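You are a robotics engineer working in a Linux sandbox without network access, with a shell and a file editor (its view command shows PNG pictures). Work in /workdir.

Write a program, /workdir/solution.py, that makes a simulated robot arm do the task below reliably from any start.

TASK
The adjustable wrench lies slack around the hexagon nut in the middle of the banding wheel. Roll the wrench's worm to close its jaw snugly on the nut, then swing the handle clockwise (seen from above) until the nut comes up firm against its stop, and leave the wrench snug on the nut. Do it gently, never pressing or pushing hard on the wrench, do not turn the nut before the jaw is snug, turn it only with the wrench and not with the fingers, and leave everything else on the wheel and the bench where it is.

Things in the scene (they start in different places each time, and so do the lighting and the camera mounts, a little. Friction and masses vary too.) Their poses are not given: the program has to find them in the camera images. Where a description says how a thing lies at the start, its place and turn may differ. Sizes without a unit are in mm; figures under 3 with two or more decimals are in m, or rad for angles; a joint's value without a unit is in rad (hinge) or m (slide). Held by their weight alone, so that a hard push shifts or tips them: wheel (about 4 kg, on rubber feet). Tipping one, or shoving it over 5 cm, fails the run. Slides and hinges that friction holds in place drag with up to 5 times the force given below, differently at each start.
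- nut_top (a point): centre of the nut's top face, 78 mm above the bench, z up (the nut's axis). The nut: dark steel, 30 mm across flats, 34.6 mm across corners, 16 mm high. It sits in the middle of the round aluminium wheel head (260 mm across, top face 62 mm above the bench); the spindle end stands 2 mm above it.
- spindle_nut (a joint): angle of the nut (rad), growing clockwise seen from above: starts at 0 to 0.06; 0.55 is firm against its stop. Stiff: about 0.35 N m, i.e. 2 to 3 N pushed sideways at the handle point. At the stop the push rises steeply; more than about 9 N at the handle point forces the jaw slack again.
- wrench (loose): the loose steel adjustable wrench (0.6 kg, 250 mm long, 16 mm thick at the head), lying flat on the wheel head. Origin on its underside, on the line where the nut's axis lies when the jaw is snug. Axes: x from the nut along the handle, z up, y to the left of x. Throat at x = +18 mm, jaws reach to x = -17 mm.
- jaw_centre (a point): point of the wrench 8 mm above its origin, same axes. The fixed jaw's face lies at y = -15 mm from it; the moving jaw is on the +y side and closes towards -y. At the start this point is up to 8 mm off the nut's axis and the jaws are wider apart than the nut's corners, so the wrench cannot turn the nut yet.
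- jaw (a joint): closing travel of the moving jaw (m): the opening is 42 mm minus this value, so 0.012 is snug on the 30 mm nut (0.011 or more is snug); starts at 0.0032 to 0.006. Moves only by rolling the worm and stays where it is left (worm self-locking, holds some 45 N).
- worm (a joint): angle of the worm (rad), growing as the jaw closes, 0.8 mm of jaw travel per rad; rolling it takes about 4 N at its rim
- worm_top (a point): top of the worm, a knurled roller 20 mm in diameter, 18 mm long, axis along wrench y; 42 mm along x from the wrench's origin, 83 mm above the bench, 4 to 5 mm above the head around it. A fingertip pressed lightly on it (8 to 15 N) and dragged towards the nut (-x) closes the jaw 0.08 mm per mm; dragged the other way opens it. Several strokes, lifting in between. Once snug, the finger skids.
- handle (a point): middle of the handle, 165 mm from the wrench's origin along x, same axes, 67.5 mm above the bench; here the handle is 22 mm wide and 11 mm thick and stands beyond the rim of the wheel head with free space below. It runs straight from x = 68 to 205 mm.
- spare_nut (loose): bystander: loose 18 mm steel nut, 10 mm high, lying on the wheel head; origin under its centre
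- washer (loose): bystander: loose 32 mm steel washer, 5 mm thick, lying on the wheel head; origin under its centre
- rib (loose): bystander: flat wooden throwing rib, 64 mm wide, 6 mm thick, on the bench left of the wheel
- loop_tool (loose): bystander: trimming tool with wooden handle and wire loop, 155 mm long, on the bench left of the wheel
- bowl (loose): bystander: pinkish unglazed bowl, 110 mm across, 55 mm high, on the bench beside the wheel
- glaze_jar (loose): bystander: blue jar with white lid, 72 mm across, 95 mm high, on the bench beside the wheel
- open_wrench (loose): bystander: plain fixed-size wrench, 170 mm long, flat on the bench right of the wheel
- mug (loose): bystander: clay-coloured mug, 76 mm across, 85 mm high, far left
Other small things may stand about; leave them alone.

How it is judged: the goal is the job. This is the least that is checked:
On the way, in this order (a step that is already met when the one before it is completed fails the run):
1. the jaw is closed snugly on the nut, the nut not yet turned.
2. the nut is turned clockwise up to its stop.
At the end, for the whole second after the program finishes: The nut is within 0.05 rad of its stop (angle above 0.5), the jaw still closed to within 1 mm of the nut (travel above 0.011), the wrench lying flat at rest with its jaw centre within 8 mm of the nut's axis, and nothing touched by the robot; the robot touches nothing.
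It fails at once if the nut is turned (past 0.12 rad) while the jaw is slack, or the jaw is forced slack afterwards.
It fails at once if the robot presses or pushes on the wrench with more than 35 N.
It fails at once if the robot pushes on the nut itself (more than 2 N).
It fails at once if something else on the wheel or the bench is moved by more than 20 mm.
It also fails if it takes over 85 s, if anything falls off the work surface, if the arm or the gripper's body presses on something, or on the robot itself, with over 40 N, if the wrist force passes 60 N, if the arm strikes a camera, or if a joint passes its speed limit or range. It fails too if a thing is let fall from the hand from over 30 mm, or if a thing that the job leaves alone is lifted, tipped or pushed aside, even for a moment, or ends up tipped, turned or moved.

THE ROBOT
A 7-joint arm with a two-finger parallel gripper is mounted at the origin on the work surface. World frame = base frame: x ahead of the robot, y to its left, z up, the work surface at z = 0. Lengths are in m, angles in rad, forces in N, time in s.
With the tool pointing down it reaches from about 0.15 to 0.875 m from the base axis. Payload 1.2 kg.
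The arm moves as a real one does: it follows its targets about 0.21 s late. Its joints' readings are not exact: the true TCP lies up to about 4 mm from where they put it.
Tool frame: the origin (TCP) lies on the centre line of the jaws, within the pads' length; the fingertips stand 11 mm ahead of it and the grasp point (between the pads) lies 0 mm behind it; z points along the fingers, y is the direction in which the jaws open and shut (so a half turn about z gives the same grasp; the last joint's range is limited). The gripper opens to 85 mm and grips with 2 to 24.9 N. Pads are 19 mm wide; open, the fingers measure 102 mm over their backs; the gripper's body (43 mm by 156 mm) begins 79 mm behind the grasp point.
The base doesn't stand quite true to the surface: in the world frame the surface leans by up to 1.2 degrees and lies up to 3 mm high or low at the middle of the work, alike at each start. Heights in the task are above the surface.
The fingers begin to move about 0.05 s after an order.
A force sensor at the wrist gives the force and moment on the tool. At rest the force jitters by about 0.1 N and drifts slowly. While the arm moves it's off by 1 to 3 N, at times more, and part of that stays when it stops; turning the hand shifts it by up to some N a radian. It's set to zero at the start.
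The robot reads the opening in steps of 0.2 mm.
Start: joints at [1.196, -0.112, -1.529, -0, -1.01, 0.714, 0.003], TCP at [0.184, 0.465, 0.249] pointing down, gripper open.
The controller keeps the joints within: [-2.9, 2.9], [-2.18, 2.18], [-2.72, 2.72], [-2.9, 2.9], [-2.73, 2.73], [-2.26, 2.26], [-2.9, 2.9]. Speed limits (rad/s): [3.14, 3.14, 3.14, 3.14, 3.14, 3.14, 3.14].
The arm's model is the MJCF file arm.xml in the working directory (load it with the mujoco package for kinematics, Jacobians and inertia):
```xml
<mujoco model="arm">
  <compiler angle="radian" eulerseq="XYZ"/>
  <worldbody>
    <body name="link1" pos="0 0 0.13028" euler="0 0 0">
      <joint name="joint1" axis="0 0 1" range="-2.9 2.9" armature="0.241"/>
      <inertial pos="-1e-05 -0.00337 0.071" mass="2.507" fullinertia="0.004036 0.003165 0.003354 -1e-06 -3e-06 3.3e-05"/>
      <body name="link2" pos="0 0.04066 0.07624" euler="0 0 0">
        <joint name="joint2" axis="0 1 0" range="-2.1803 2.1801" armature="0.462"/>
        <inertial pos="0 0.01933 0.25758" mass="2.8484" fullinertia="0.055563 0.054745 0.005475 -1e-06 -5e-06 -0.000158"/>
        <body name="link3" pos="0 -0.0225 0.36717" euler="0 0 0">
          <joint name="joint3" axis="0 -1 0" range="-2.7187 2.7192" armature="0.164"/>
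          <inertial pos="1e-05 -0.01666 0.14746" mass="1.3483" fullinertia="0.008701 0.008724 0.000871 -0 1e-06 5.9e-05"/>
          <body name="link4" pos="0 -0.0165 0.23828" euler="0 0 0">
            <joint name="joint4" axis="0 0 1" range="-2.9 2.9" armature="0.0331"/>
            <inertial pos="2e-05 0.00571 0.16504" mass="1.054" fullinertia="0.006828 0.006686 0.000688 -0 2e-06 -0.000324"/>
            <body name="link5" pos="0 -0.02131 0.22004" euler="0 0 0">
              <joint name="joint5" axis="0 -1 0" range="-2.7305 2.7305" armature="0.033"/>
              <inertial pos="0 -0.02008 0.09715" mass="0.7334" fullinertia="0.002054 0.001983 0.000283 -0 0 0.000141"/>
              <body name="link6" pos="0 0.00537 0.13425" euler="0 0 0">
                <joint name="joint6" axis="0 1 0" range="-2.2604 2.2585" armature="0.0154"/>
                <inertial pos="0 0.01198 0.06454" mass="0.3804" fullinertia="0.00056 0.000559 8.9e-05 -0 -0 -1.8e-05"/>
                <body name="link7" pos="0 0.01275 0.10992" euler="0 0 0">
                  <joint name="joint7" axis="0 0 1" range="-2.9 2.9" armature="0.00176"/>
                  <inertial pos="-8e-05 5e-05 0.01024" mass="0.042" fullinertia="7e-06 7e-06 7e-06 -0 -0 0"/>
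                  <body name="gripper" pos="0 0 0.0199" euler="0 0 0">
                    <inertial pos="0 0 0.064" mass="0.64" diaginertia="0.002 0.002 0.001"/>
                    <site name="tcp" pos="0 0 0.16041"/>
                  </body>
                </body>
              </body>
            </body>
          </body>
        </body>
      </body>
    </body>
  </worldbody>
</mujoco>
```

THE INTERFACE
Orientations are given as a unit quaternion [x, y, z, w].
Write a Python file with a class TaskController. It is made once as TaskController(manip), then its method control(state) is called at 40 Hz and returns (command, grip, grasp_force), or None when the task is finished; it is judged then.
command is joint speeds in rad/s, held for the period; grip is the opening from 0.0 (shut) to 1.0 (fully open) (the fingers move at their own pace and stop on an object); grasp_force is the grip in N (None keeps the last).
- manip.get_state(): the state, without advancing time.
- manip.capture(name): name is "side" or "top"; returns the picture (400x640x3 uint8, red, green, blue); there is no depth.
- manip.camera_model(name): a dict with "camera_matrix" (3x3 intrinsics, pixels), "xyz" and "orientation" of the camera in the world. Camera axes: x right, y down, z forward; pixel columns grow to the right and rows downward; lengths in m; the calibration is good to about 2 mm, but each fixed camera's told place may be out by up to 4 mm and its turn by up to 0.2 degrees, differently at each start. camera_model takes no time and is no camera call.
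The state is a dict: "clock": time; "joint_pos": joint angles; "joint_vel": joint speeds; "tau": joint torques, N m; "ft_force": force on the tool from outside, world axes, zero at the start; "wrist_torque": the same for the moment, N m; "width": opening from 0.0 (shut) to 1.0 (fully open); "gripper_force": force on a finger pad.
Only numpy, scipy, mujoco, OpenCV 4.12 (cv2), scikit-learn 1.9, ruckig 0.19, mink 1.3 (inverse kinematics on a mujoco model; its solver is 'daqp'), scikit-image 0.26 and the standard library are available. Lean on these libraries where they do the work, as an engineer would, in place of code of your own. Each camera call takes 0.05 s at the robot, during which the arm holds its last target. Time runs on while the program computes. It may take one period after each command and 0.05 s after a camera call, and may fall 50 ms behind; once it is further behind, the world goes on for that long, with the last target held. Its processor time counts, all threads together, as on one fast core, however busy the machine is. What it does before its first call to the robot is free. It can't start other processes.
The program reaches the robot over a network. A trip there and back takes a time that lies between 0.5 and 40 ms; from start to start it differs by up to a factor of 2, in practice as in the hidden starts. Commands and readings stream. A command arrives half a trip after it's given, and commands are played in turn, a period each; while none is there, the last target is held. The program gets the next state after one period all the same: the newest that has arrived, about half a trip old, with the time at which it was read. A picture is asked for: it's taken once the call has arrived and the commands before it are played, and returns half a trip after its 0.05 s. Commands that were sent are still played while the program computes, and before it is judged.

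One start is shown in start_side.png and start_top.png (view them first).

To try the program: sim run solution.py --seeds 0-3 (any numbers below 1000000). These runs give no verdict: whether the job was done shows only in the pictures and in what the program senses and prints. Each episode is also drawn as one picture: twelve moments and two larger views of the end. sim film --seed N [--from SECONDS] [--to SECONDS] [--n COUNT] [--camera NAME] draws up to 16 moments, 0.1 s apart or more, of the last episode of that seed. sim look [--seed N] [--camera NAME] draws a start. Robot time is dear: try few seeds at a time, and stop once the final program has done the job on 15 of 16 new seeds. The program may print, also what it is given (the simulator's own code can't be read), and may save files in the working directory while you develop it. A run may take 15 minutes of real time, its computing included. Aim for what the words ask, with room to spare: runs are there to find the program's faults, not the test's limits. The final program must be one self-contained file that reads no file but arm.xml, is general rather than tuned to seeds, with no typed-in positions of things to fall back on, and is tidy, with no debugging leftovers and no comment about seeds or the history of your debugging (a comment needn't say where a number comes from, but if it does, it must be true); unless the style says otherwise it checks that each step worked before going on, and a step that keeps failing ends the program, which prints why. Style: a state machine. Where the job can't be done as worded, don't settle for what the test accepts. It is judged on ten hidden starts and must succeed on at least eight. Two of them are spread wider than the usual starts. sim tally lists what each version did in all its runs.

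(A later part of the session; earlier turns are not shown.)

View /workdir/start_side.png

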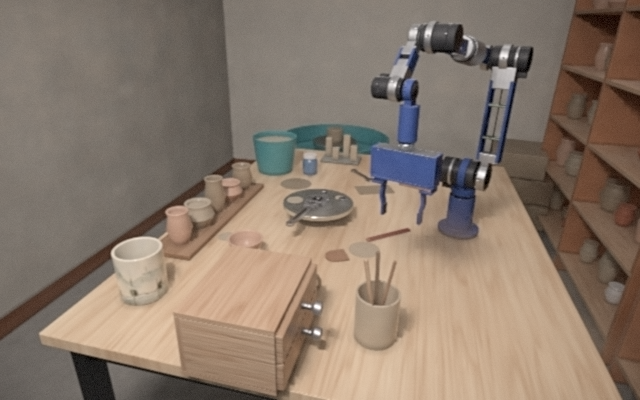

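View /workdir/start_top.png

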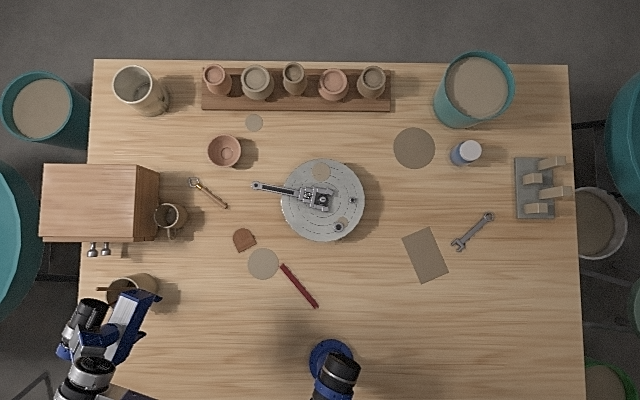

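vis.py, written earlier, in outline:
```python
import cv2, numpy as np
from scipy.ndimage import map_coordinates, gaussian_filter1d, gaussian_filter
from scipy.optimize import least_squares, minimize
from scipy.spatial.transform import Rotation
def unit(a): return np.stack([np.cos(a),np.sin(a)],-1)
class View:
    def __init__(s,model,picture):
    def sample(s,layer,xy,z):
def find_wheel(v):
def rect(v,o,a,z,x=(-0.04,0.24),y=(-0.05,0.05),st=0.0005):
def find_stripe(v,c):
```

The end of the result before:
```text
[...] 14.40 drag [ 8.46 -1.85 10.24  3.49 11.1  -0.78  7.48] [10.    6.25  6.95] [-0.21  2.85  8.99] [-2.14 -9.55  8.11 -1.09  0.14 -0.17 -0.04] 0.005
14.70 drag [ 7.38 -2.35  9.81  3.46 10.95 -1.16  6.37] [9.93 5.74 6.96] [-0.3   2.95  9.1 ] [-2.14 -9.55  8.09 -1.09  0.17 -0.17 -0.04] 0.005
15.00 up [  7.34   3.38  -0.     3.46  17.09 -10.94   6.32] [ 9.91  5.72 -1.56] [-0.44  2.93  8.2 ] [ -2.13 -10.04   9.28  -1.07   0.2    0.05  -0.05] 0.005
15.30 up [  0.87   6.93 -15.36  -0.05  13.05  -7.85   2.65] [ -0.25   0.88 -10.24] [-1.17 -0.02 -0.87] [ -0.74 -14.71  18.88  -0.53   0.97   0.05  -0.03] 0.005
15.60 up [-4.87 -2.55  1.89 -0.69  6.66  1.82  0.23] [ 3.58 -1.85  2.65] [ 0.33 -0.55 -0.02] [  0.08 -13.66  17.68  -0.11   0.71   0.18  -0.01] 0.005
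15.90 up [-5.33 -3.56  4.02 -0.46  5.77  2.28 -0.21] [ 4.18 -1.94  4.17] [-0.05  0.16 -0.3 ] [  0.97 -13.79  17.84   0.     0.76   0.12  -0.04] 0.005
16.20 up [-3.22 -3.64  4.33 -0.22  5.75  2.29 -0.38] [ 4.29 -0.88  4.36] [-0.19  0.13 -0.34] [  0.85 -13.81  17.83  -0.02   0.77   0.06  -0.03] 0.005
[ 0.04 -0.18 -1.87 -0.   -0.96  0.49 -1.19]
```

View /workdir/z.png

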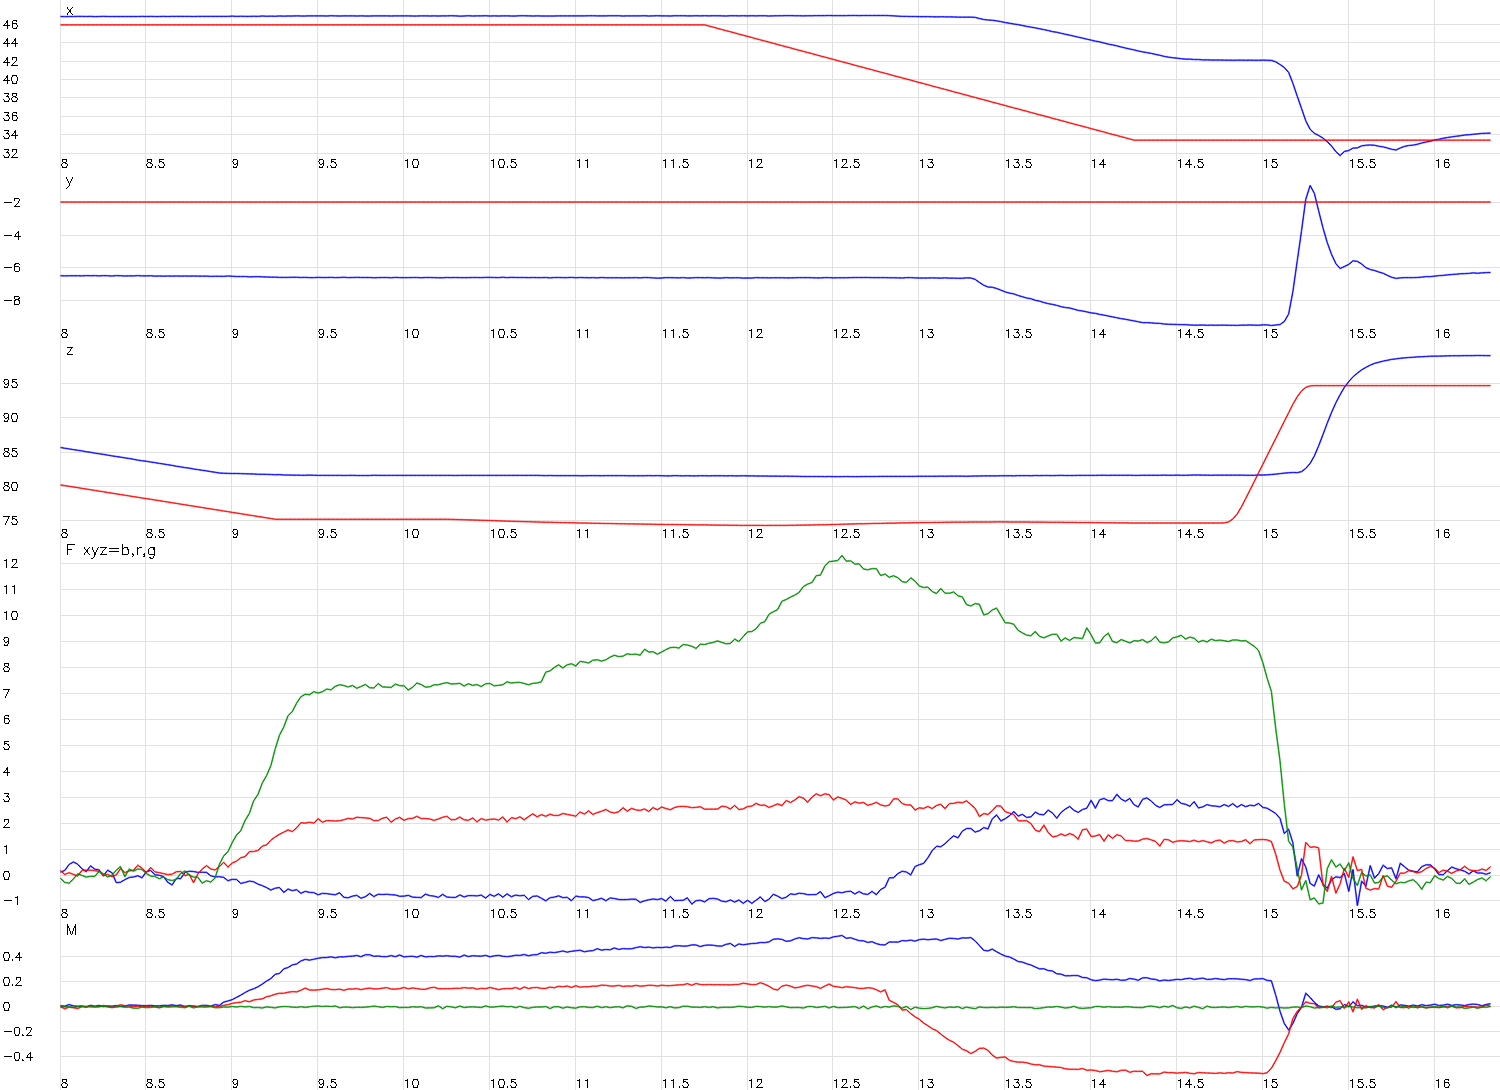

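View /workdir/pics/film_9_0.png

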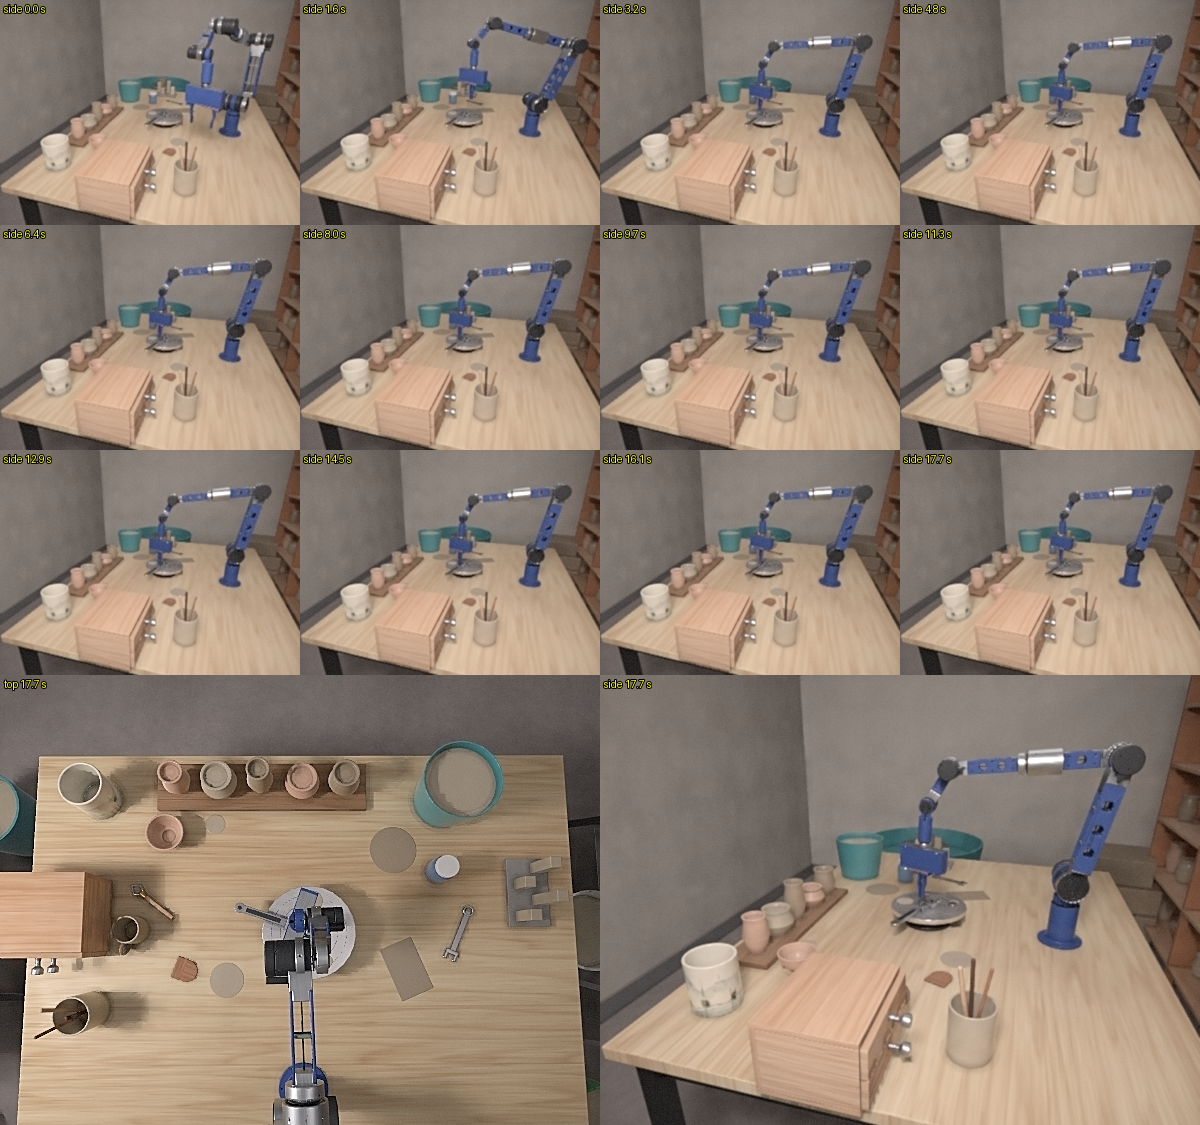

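```bash
cd /workdir; cat > mk.sh <<'E'
sed '/^if __name__/,$d' vis.py | cat - base.txt $1.txt > $1.py
E
cat > e2.txt <<'E'
class TaskController(Base):
    def run(s):
        v=s.look(); c,*_=find_wheel(v); o,a,*_=find_stripe(v,c); s.info=dict(c=c,o=o,a=a)
        yaw=a+np.pi*round((s.goal[3]-a)/np.pi); home=s.goal.copy()
        ex,ey=unit(a),unit(a+np.pi/2)
        w=o+0.046*ex
        s.tag='go'
        yield from s.move([*w,0.24,yaw]); yield from s.move([*w,0.097,yaw]); yield from s.wait(0.6)
        off=s.tip-s.goal[:3]
        yield from s.move([*(np.r_[w,0.092]-off),yaw]); yield from s.wait(0.4)
        for k in range(11):
            f0=np.mean([l['ft_force'] for l in s.log[-6:]],0); s.tag='down%d'%k
            def hold(F): s.goal[2]+=np.clip((s.f[2]-f0[2]-F)*0.0007,-0.007,0.01)*DT
            while s.f[2]-f0[2]<7 and s.goal[2]>0.065:
                hold(10); yield
            p0=s.tip.copy(); top=p0[2]; g0=s.goal.copy()
            s.tag='drag%d'%k
            for _ in range(130):
                hold(11); s.goal[:2]-=ex*0.015*DT
                s.goal[:2]+=ey*((w-s.tip[:2])@ey)*1.5*DT
                yield
                top=max(top,s.tip[2])
                if s.f[2]-f0[2]>22 or s.tip[2]<top-0.001 or (p0[:2]-s.tip[:2])@ex>0.028 or (s.f-f0)[:2]@ex>13: break
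            xe=(s.tip[:2]-c)@ex
            print(k,s.st['clock'],'x0 %.1f xe %.1f top %.2f'%((p0[:2]-c)@ex*1e3,xe*1e3,top*1e3),s.f-f0)
            s.tag='up'
            if k==0: w=w+ex*(xe+0.022-(w-c)@ex)
            yield from s.move([*(np.r_[s.tip[:2],top+0.005]-off),yaw],0.05)
            yield from s.move([*(np.r_[w,top+0.003]-off),yaw],0.08); yield from s.wait(0.4)
        yield from s.move(s.goal+[0,0,0.15,0]); yield from s.move([0.3,0.3,0.24,yaw]); yield from s.wait(0.4); s.look()
E
cat > prof.py <<'E'
import pickle,numpy as np,cv2,sys
from vis import *
log,pics,info=pickle.load(open(sys.argv[1],'rb')); a=info['a'];c=info['c'];ex,ey=unit(a),unit(a+np.pi/2)
tags=list(dict.fromkeys(l['tag'] for l in log if l['tag'].startswith('drag')))
ims=[]
ztop=np.median([l['tip'][2] for l in log if l['tag'] in tags])
for t in tags:
    L=[l for l in log if l['tag']==t]; x=np.array([(l['tip'][:2]-c)@ex for l in L])*1e3; z=np.array([l['tip'][2]-ztop for l in L])*1e3; f=np.array([l['ft_force'] for l in L])
    im=np.full((260,380,3),255,np.uint8); X=lambda x:(x-20)*9; Y=lambda v:220-v*12
    for v in range(-2,18,2): cv2.line(im,(0,Y(v)),(380,Y(v)),(225,)*3); cv2.putText(im,str(v),(0,Y(v)),0,0.35,(0,0,0))
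    for v in range(25,65,5): cv2.line(im,(X(v),0),(X(v),260),(225,)*3); cv2.putText(im,str(v),(X(v),258),0,0.35,(0,0,0))
    for y,col in ((f[:,:2]@ex,(255,0,0)),(f[:,:2]@ey,(0,0,255)),(f[:,2],(0,140,0)),(16+z*4,(0,0,0))): cv2.polylines(im,[np.int32(np.c_[X(x),Y(y)]*8)],False,col,1,cv2.LINE_AA,3)
    cv2.putText(im,t,(20,12),0,0.4,(0,0,0)); ims.append(im)
while len(ims)%4: ims.append(ims[0]*0)
R=[]
for p in pics:
    v=View(*p); cc,*_=find_wheel(v); o,aa,*_=find_stripe(v,cc); print(cc,np.degrees(aa),(o-cc)@unit(aa+np.pi/2))
    R.append(cv2.resize(rect(v,o,aa,0.075),(760,271))[...,::-1].clip(0,255).astype(np.uint8))
while len(R)%2: R.append(R[0]*0)
cv2.imwrite('z2.png',np.vstack([np.hstack(ims[i:i+4]) for i in range(0,len(ims),4)]+[np.hstack(R[i:i+2]) for i in range(0,len(R),2)]))
E
sh mk.sh e2; sim run e2.py --seeds 0; python plot.py log.pkl 4 20; python prof.py log.pkl
```

View /workdir/z.png

View /workdir/z2.png

```text
seed 0: ran (59.53 s, 0.09 s of it while the program computed)
  peaks (forces smoothed over 0.04 s; joint_speed as a share of its limit): {'wrist_N': 18.54, 'joint_speed': 0.28}
  printed:
    0 8.475 x0 46.1 xe 27.7 top 81.77 [0.7228903  0.60398477 4.3356351 ]
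    1 13.475 x0 50.4 xe 26.4 top 81.79 [0.75595211 2.22684362 4.26174723]
    2 18.45 x0 50.4 xe 26.7 top 81.81 [1.03755856 2.16637055 4.52079181]
    3 23.45 x0 50.3 xe 28.2 top 81.79 [0.35332872 3.50504837 5.72033345]
    4 28.6 x0 50.4 xe 26.0 top 81.87 [ 2.71000557 -1.32811951 -0.57934751]
    5 33.75 x0 50.4 xe 23.8 top 81.92 [ 3.12118336 -1.73766275 -0.95737112]
    6 37.925 x0 50.3 xe 48.7 top 81.66 [ 1.04761721 13.63248828 11.12900159]
    7 41.975 x0 50.5 xe 48.7 top 81.61 [ 1.02906079 13.8550945  11.2416797 ]
    8 46.025 x0 50.5 xe 48.8 top 81.57 [ 0.73339564 13.82408843 11.61515455]
    9 50.05 x0 50.5 xe 48.7 top 81.60 [ 1.39225562 13.49933042 11.47052501]
    10 54.025 x0 50.5 xe 48.7 top 81.58 [ 0.8466285  13.4904073  11.66306167]
seed 0 drawn, picture: /workdir/pics/film_10_0.png
1 run
[ 0.43919808 -0.01491368] 70.7122989330734 -0.0019666572732156607
[ 0.43920874 -0.01502818] 68.80976951299569 1.396828874714359e-05
```

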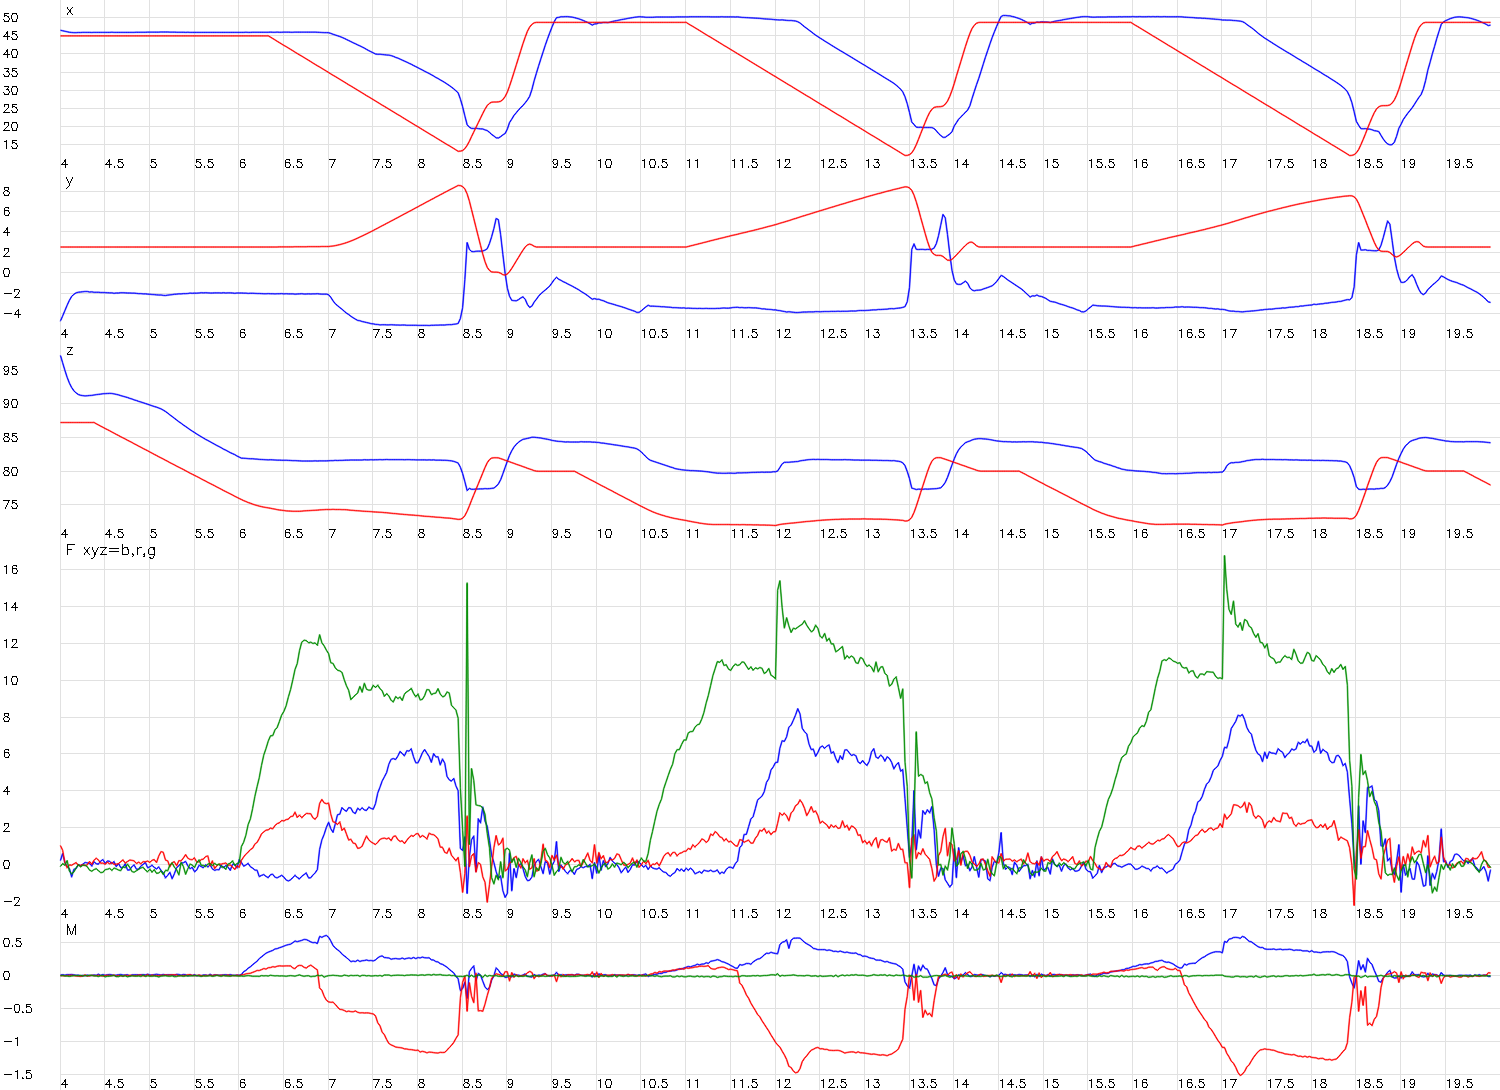

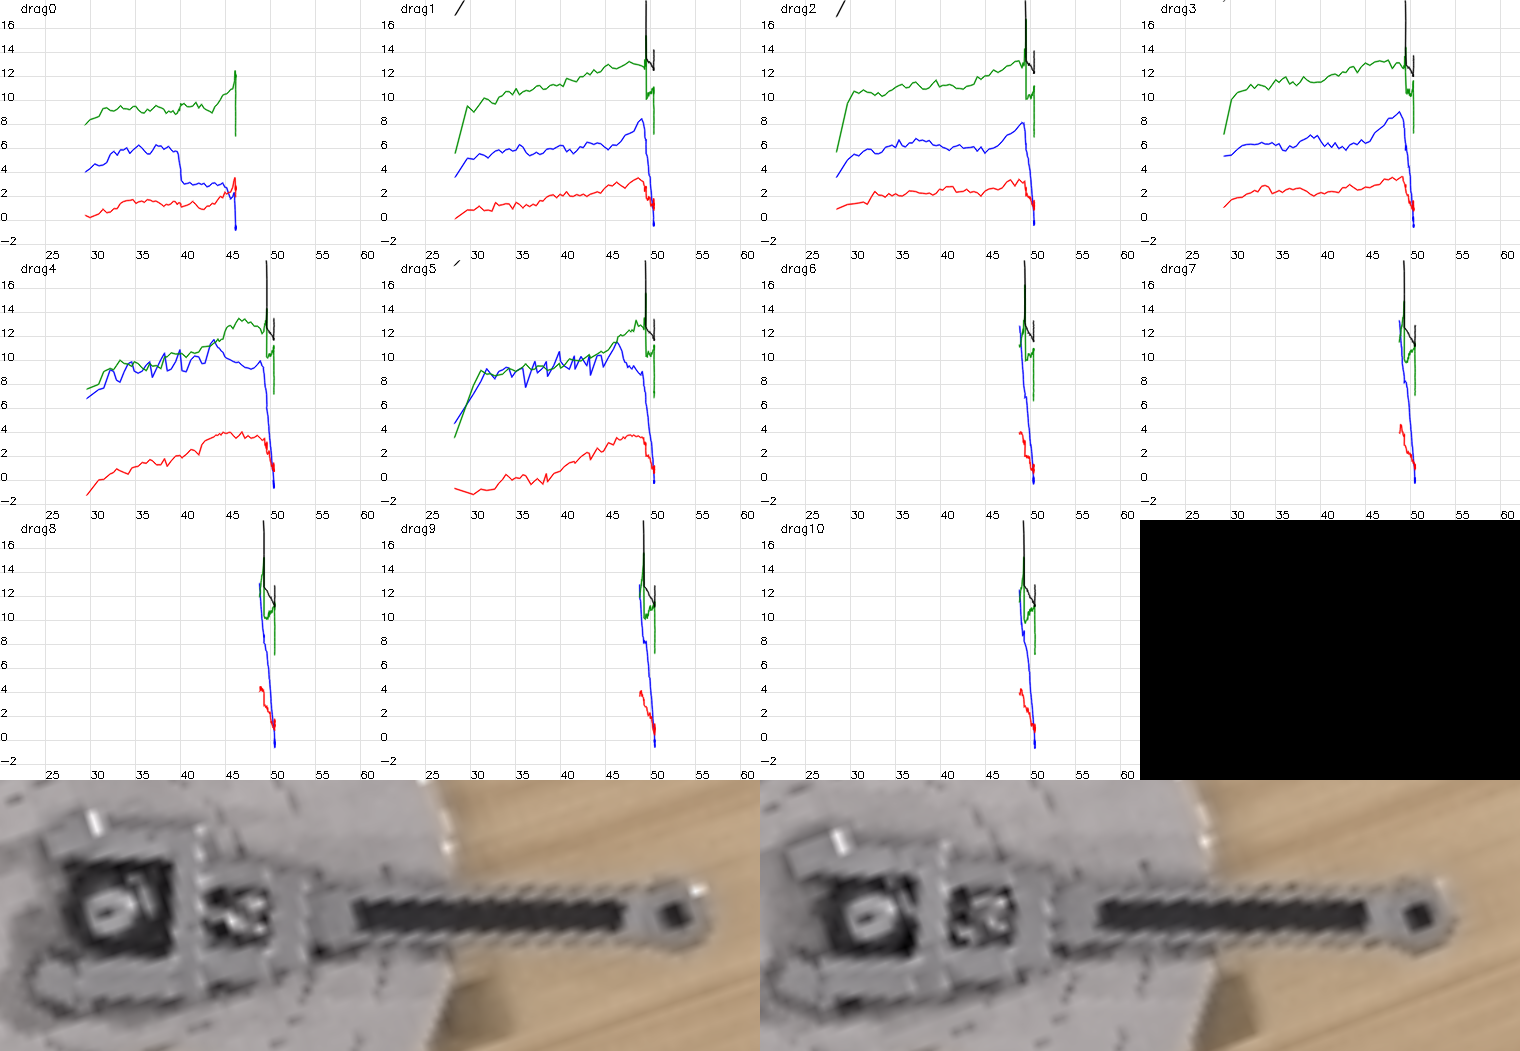

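```bash
cd /workdir; cp log.pkl e2_0.pkl; python -c "
import pickle,numpy as np
np.set_printoptions(precision=2,suppress=True,linewidth=200)
log,_,info=pickle.load(open('log.pkl','rb')); a=info['a']; R=np.array([[np.cos(a),-np.sin(a),0],[np.sin(a),np.cos(a),0],[0,0,1]]); c=np.r_[info['c'],0]
G=lambda k:np.array([l[k] for l in log]); tag=G('tag'); tip=(G('tip')-c)@R; f=G('ft_force')@R; m=G('wrist_torque')@R; Rz=G('R')[:,:,2]@R; t=G('clock');g=(G('goal')[:,:3]-c)@R
for L in (0.17,0.18,0.19):
 print(L)
 for k in range(8):
  i0=np.where(tag=='down%d'%k)[0][0]; f0=f[i0-4:i0+15].mean(0); m0=m[i0-4:i0+15].mean(0)
  I=np.where((tag=='drag%d'%k))[0]; F=f[I]-f0; M=m[I]-m0-np.cross(L*Rz[I],F)
  x=(tip[I,0]-M[:,1]/F[:,2])*1e3; y=(tip[I,1]+M[:,0]/F[:,2])*1e3
  n=len(I)//12*12; print(k,x[:n].reshape(-1,12).mean(1),y[:n].reshape(-1,12).mean(1))
for i in np.where((t>10.3)&(t<13.7))[0][::2]: print('%.2f'%t[i],tip[i]*1e3,g[i]*1e3,f[i],Rz[i,:2]*1e3,log[i]['width'])
"
```

```text
0.17
0 [43.76 43.91 47.82 46.15 46.47 47.57 54.54] [ 5.93  5.91  2.34  2.69  3.99  2.35 -0.11]
1 [38.79 41.88 47.16 50.38 45.7  45.47 49.35 48.85] [ 0.23 -1.36  1.61  6.91  1.92  5.54  9.43  6.66]
2 [36.33 40.06 42.2  48.87 50.82 47.5  42.91 49.89] [ 2.51 -1.78 -0.39  6.1   4.78  1.65  4.1   7.05]
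3 [39.13 38.23 41.99 51.39 49.26 51.13 47.87 48.54] [ 3.46 -1.11  2.38  4.34  5.24  4.01  3.49  3.04]
4 [44.28 45.83 51.83 56.33 55.13 54.31 59.98 58.42] [ 6.01  4.27  2.35  7.52 12.07  9.34  9.82  4.8 ]
5 [45.55 45.81 49.18 53.49 57.71 62.34 56.21 57.42] [ 3.22 -0.07  0.7   3.76  5.27  6.87  4.24  2.85]
6 [37.26 39.63 44.6  53.81 59.95] [ 1.18 -2.93  1.51  5.4   6.76]
7 [43.51 43.96 49.61 55.81 59.96] [ 7.92  3.25  3.6  10.24 10.35]
0.18
0 [44.57 44.16 45.5  42.98 40.77 41.19 48.81] [ 3.44  3.86  0.45  1.82  2.92  1.2  -0.65]
1 [38.96 41.78 44.25 45.01 39.95 40.   43.74 42.97] [-0.73 -2.18  0.69  5.51  0.11  4.29  8.62  6.17]
2 [36.26 39.82 38.81 43.39 45.12 41.82 36.87 44.16] [ 1.65 -2.59 -1.52  4.53  3.03 -0.07  2.64  5.83]
3 [39.61 37.99 38.93 46.08 42.77 45.87 42.08 42.69] [ 2.75 -1.89  1.53  2.66  3.16  2.43  1.89  1.4 ]
4 [44.88 46.   49.33 51.05 47.84 45.97 50.42 48.67] [ 5.75  4.02  1.57  6.09 10.08  7.02  8.2   4.29]
5 [45.92 45.82 46.17 48.06 50.43 53.08 46.37 47.62] [ 2.61 -0.65 -0.32  2.07  2.81  4.62  3.46  3.23]
6 [37.14 39.3  41.34 47.92 51.59] [ 0.42 -3.7   0.54  3.77  4.08]
7 [43.8  43.89 46.28 48.88 52.01] [7.45 2.75 2.54 8.59 7.85]
0.19
0 [45.38 44.41 43.18 39.8  35.07 34.82 43.08] [ 0.96  1.81 -1.44  0.94  1.84  0.05 -1.18]
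1 [39.13 41.68 41.34 39.63 34.2  34.54 38.13 37.1 ] [-1.68 -2.99 -0.23  4.12 -1.7   3.04  7.8   5.68]
2 [36.19 39.57 35.43 37.91 39.42 36.14 30.83 38.43] [ 0.79 -3.41 -2.65  2.96  1.27 -1.78  1.19  4.62]
3 [40.1  37.74 35.87 40.76 36.27 40.61 36.29 36.84] [ 2.04 -2.66  0.69  0.99  1.09  0.84  0.3  -0.24]
4 [45.48 46.17 46.82 45.76 40.56 37.63 40.87 38.91] [5.5  3.77 0.8  4.65 8.08 4.69 6.57 3.79]
5 [46.28 45.83 43.16 42.63 43.15 43.82 36.54 37.83] [ 2.01 -1.22 -1.34  0.37  0.35  2.36  2.68  3.6 ]
6 [37.01 38.97 38.08 42.03 43.22] [-0.33 -4.46 -0.43  2.14  1.39]
7 [44.08 43.82 42.96 41.96 44.06] [6.99 2.24 1.48 6.93 5.35]
10.32 [49.8  -3.41 83.69] [48.84  2.57 76.03] [-0.09  0.    0.07] [  4.53 -13.67] 0.005152446230205625
10.38 [50.06 -3.57 83.59] [48.84  2.57 75.68] [-0.22  0.12  0.01] [  4.77 -14.11] 0.005152446230205625
10.43 [50.24 -3.72 83.47] [48.84  2.57 75.34] [0.02 0.09 0.17] [  4.92 -14.5 ] 0.005152446230205625
10.47 [50.4  -3.81 83.16] [48.84  2.57 74.99] [ 0.17 -0.1   0.18] [  5.1  -14.88] 0.005152446230205625
10.53 [50.32 -3.47 82.55] [48.84  2.57 74.65] [-0.09  0.23  0.23] [  4.78 -14.15] 0.005152446230205625
10.57 [50.24 -3.14 81.86] [48.84  2.57 74.32] [-0.22  0.27  0.63] [  4.47 -13.5 ] 0.005152446230205625
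10.62 [50.27 -3.22 81.55] [48.84  2.57 74.03] [-0.14  0.06  1.83] [  4.55 -13.78] 0.005152446230205625
10.68 [50.31 -3.24 81.33] [48.84  2.57 73.77] [-0.2   0.15  2.92] [  4.63 -13.95] 0.005152446230205625
10.72 [50.31 -3.28 81.12] [48.84  2.57 73.54] [-0.28  0.22  3.59] [  4.68 -14.14] 0.005152446230205625
10.78 [50.33 -3.3  80.89] [48.84  2.57 73.34] [-0.39  0.63  4.51] [  4.75 -14.3 ] 0.005152446230205625
10.82 [50.33 -3.32 80.66] [48.84  2.57 73.17] [-0.58  0.5   5.19] [  4.79 -14.43] 0.005152446230205625
10.88 [50.34 -3.36 80.45] [48.84  2.57 73.02] [-0.4   0.7   6.04] [  4.83 -14.59] 0.005152446230205625
10.93 [50.37 -3.39 80.31] [48.84  2.57 72.89] [-0.29  0.65  6.26] [  4.9  -14.67] 0.005152446230205625
10.97 [50.37 -3.39 80.22] [48.84  2.57 72.77] [-0.32  0.76  6.78] [  4.91 -14.66] 0.005152446230205625
11.03 [50.37 -3.41 80.16] [48.47  2.62 72.65] [-0.26  0.92  7.16] [  4.92 -14.73] 0.005152446230205625
11.07 [50.38 -3.43 80.13] [47.72  2.73 72.52] [-0.25  1.11  7.24] [  4.95 -14.78] 0.005152446230205625
11.12 [50.38 -3.45 80.09] [46.97  2.84 72.4 ] [-0.4   1.13  7.61] [  4.95 -14.83] 0.005152446230205625
11.18 [50.38 -3.45 80.05] [46.22  2.95 72.29] [-0.42  1.42  7.91] [  4.97 -14.87] 0.005152446230205625
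11.22 [50.39 -3.44 79.98] [45.47  3.06 72.2 ] [-0.3   1.24  8.77] [  4.99 -14.94] 0.005152446230205625
11.28 [50.35 -3.45 79.89] [44.72  3.17 72.15] [-0.27  1.69  9.73] [  5.14 -15.  ] 0.005152446230205625
11.32 [50.35 -3.45 79.8 ] [43.97  3.28 72.13] [-0.32  1.82 10.64] [  5.36 -15.05] 0.005152446230205625
11.38 [50.36 -3.44 79.75] [43.22  3.39 72.13] [-0.46  1.55 10.98] [  5.45 -15.37] 0.005152446230205625
11.43 [50.35 -3.4  79.74] [42.47  3.5  72.13] [-0.42  1.33 10.81] [  5.67 -15.91] 0.005152446230205625
11.47 [50.37 -3.41 79.76] [41.72  3.61 72.12] [-0.11  1.27 10.62] [  6.03 -16.68] 0.005152446230205625
11.53 [50.34 -3.35 79.74] [40.97  3.72 72.11] [-0.16  1.19 10.75] [  6.3  -17.36] 0.005152446230205625
11.57 [50.35 -3.33 79.78] [40.22  3.82 72.1 ] [ 0.23  1.04 10.82] [  6.86 -18.16] 0.005152446230205625
11.62 [50.24 -3.35 79.79] [39.47  3.92 72.1 ] [ 1.09  1.36 11.  ] [  8.17 -18.6 ] 0.005152446230205625
11.68 [50.15 -3.37 79.81] [38.72  4.03 72.1 ] [ 1.67  1.31 10.79] [  9.42 -19.08] 0.005152446230205625
11.72 [50.08 -3.37 79.86] [37.97  4.13 72.09] [ 2.5   1.2  10.74] [ 10.6 -19.6] 0.005152446230205625
11.78 [50.   -3.39 79.87] [37.22  4.24 72.07] [ 3.08  1.47 10.68] [ 11.83 -20.23] 0.005152446230205625
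11.82 [49.95 -3.44 79.89] [36.47  4.35 72.06] [ 3.64  1.9  10.69] [ 13.12 -21.13] 0.005152446230205625
11.88 [49.81 -3.48 79.88] [35.72  4.46 72.05] [ 3.99  2.01 10.38] [ 14.26 -21.96] 0.005152446230205625
11.93 [49.74 -3.53 79.91] [34.97  4.58 72.03] [ 4.69  1.85 10.65] [ 15.53 -22.85] 0.005152446230205625
11.97 [49.65 -3.58 79.95] [34.22  4.7  72.01] [ 5.32  1.81 10.22] [ 16.7  -23.59] 0.005152446230205625
12.03 [49.52 -3.63 80.07] [33.47  4.82 72.06] [ 5.57  2.28 14.88] [ 17.75 -24.15] 0.005152446230205625
12.07 [49.52 -3.7  81.12] [32.72  4.95 72.19] [ 6.74  2.72 13.95] [ 18.76 -24.29] 0.005152446230205625
12.12 [49.39 -3.79 81.36] [31.97  5.09 72.26] [ 6.96  2.67 13.39] [ 19.92 -25.11] 0.005152446230205625
12.18 [49.35 -3.79 81.41] [31.22  5.22 72.32] [ 7.58  2.85 12.6 ] [ 21.33 -26.3 ] 0.005152446230205625
12.22 [49.21 -3.84 81.46] [30.47  5.36 72.39] [ 8.13  3.23 12.79] [ 22.34 -26.85] 0.005152446230205625
12.28 [48.65 -3.82 81.57] [29.72  5.5  72.46] [ 8.19  3.54 12.97] [ 22.44 -27.2 ] 0.005152446230205625
12.32 [47.63 -3.79 81.67] [28.97  5.64 72.53] [ 7.23  3.09 13.23] [ 21.93 -27.36] 0.005152446230205625
12.38 [46.71 -3.78 81.75] [28.22  5.77 72.6 ] [ 6.57  2.91 12.81] [ 21.7  -27.59] 0.005152446230205625
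12.43 [45.78 -3.77 81.79] [27.47  5.91 72.66] [ 6.28  2.88 12.71] [ 21.51 -27.75] 0.005152446230205625
12.47 [44.91 -3.75 81.79] [26.72  6.04 72.72] [ 6.11  2.69 12.82] [ 21.48 -27.92] 0.005152446230205625
12.53 [44.1  -3.75 81.78] [25.97  6.18 72.77] [ 6.45  2.38 12.3 ] [ 21.49 -28.14] 0.005152446230205625
12.57 [43.31 -3.75 81.77] [25.22  6.31 72.82] [ 6.45  2.19 12.14] [ 21.51 -28.35] 0.005152446230205625
12.62 [42.55 -3.73 81.75] [24.47  6.44 72.86] [ 6.06  2.19 11.98] [ 21.57 -28.6 ] 0.005152446230205625
12.68 [41.8  -3.72 81.75] [23.72  6.58 72.89] [ 5.79  2.15 11.55] [ 21.6  -28.82] 0.005152446230205625
12.72 [41.05 -3.72 81.74] [22.97  6.71 72.91] [ 5.93  2.03 11.73] [ 21.65 -29.1 ] 0.005152446230205625
12.78 [40.31 -3.72 81.75] [22.22  6.84 72.93] [ 6.24  2.06 11.16] [ 21.72 -29.37] 0.005152446230205625
12.82 [39.57 -3.7  81.73] [21.47  6.97 72.94] [ 6.09  1.9  11.23] [ 21.76 -29.59] 0.005152446230205625
12.88 [38.83 -3.69 81.71] [20.72  7.1  72.95] [ 5.99  2.08 11.25] [ 21.78 -29.83] 0.005152446230205625
12.93 [38.07 -3.66 81.7 ] [19.97  7.23 72.95] [ 5.59  1.62 10.92] [ 21.81 -30.05] 0.005152446230205625
12.97 [37.32 -3.64 81.69] [19.22  7.35 72.96] [ 5.67  1.23 11.19] [ 21.83 -30.32] 0.005152446230205625
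13.03 [36.57 -3.63 81.69] [18.47  7.48 72.95] [ 5.4   1.16 10.77] [ 21.87 -30.59] 0.005152446230205625
13.07 [35.82 -3.6  81.67] [17.72  7.6  72.94] [ 6.13  1.05 10.71] [ 21.9  -30.82] 0.005152446230205625
13.12 [35.08 -3.58 81.66] [16.97  7.72 72.94] [ 5.86  1.5  11.  ] [ 21.94 -31.08] 0.005152446230205625
13.18 [34.32 -3.55 81.65] [16.22  7.84 72.92] [ 5.96  1.37 10.72] [ 21.96 -31.29] 0.005152446230205625
13.22 [33.55 -3.53 81.64] [15.47  7.96 72.91] [ 5.64  1.31 10.39] [ 21.94 -31.52] 0.005152446230205625
13.28 [32.79 -3.47 81.61] [14.72  8.07 72.87] [5.79 1.49 9.7 ] [ 21.93 -31.67] 0.005152446230205625
13.32 [31.98 -3.47 81.6 ] [13.97  8.19 72.83] [ 5.22  0.86 10.07] [ 21.88 -31.91] 0.005152446230205625
13.38 [30.98 -3.41 81.51] [13.22  8.29 72.8 ] [5.56 1.18 9.63] [ 21.37 -31.98] 0.005152446230205625
13.43 [29.66 -3.33 81.3 ] [12.47  8.4  72.74] [5.18 0.87 9.54] [ 20.23 -31.97] 0.005152446230205625
13.47 [26.38 -2.79 79.99] [12.12  8.43 72.66] [2.02 0.13 4.25] [ 15.04 -30.35] 0.005152446230205625
13.53 [21.33  2.33 77.52] [12.81  8.1  73.21] [ 1.15  1.44 -0.69] [  6.54 -16.45] 0.005152446230205625
13.57 [19.91  2.34 77.32] [15.05  7.   74.84] [0.84 0.36 7.22] [  6.45 -16.16] 0.005152446230205625
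13.62 [19.86  2.33 77.37] [18.09  5.46 76.87] [1.47 0.58 4.91] [  7.25 -17.11] 0.005152446230205625
13.68 [19.82  2.32 77.4 ] [21.17  3.9  78.91] [2.77 0.61 4.43] [  8.4  -17.05] 0.005152446230205625
```

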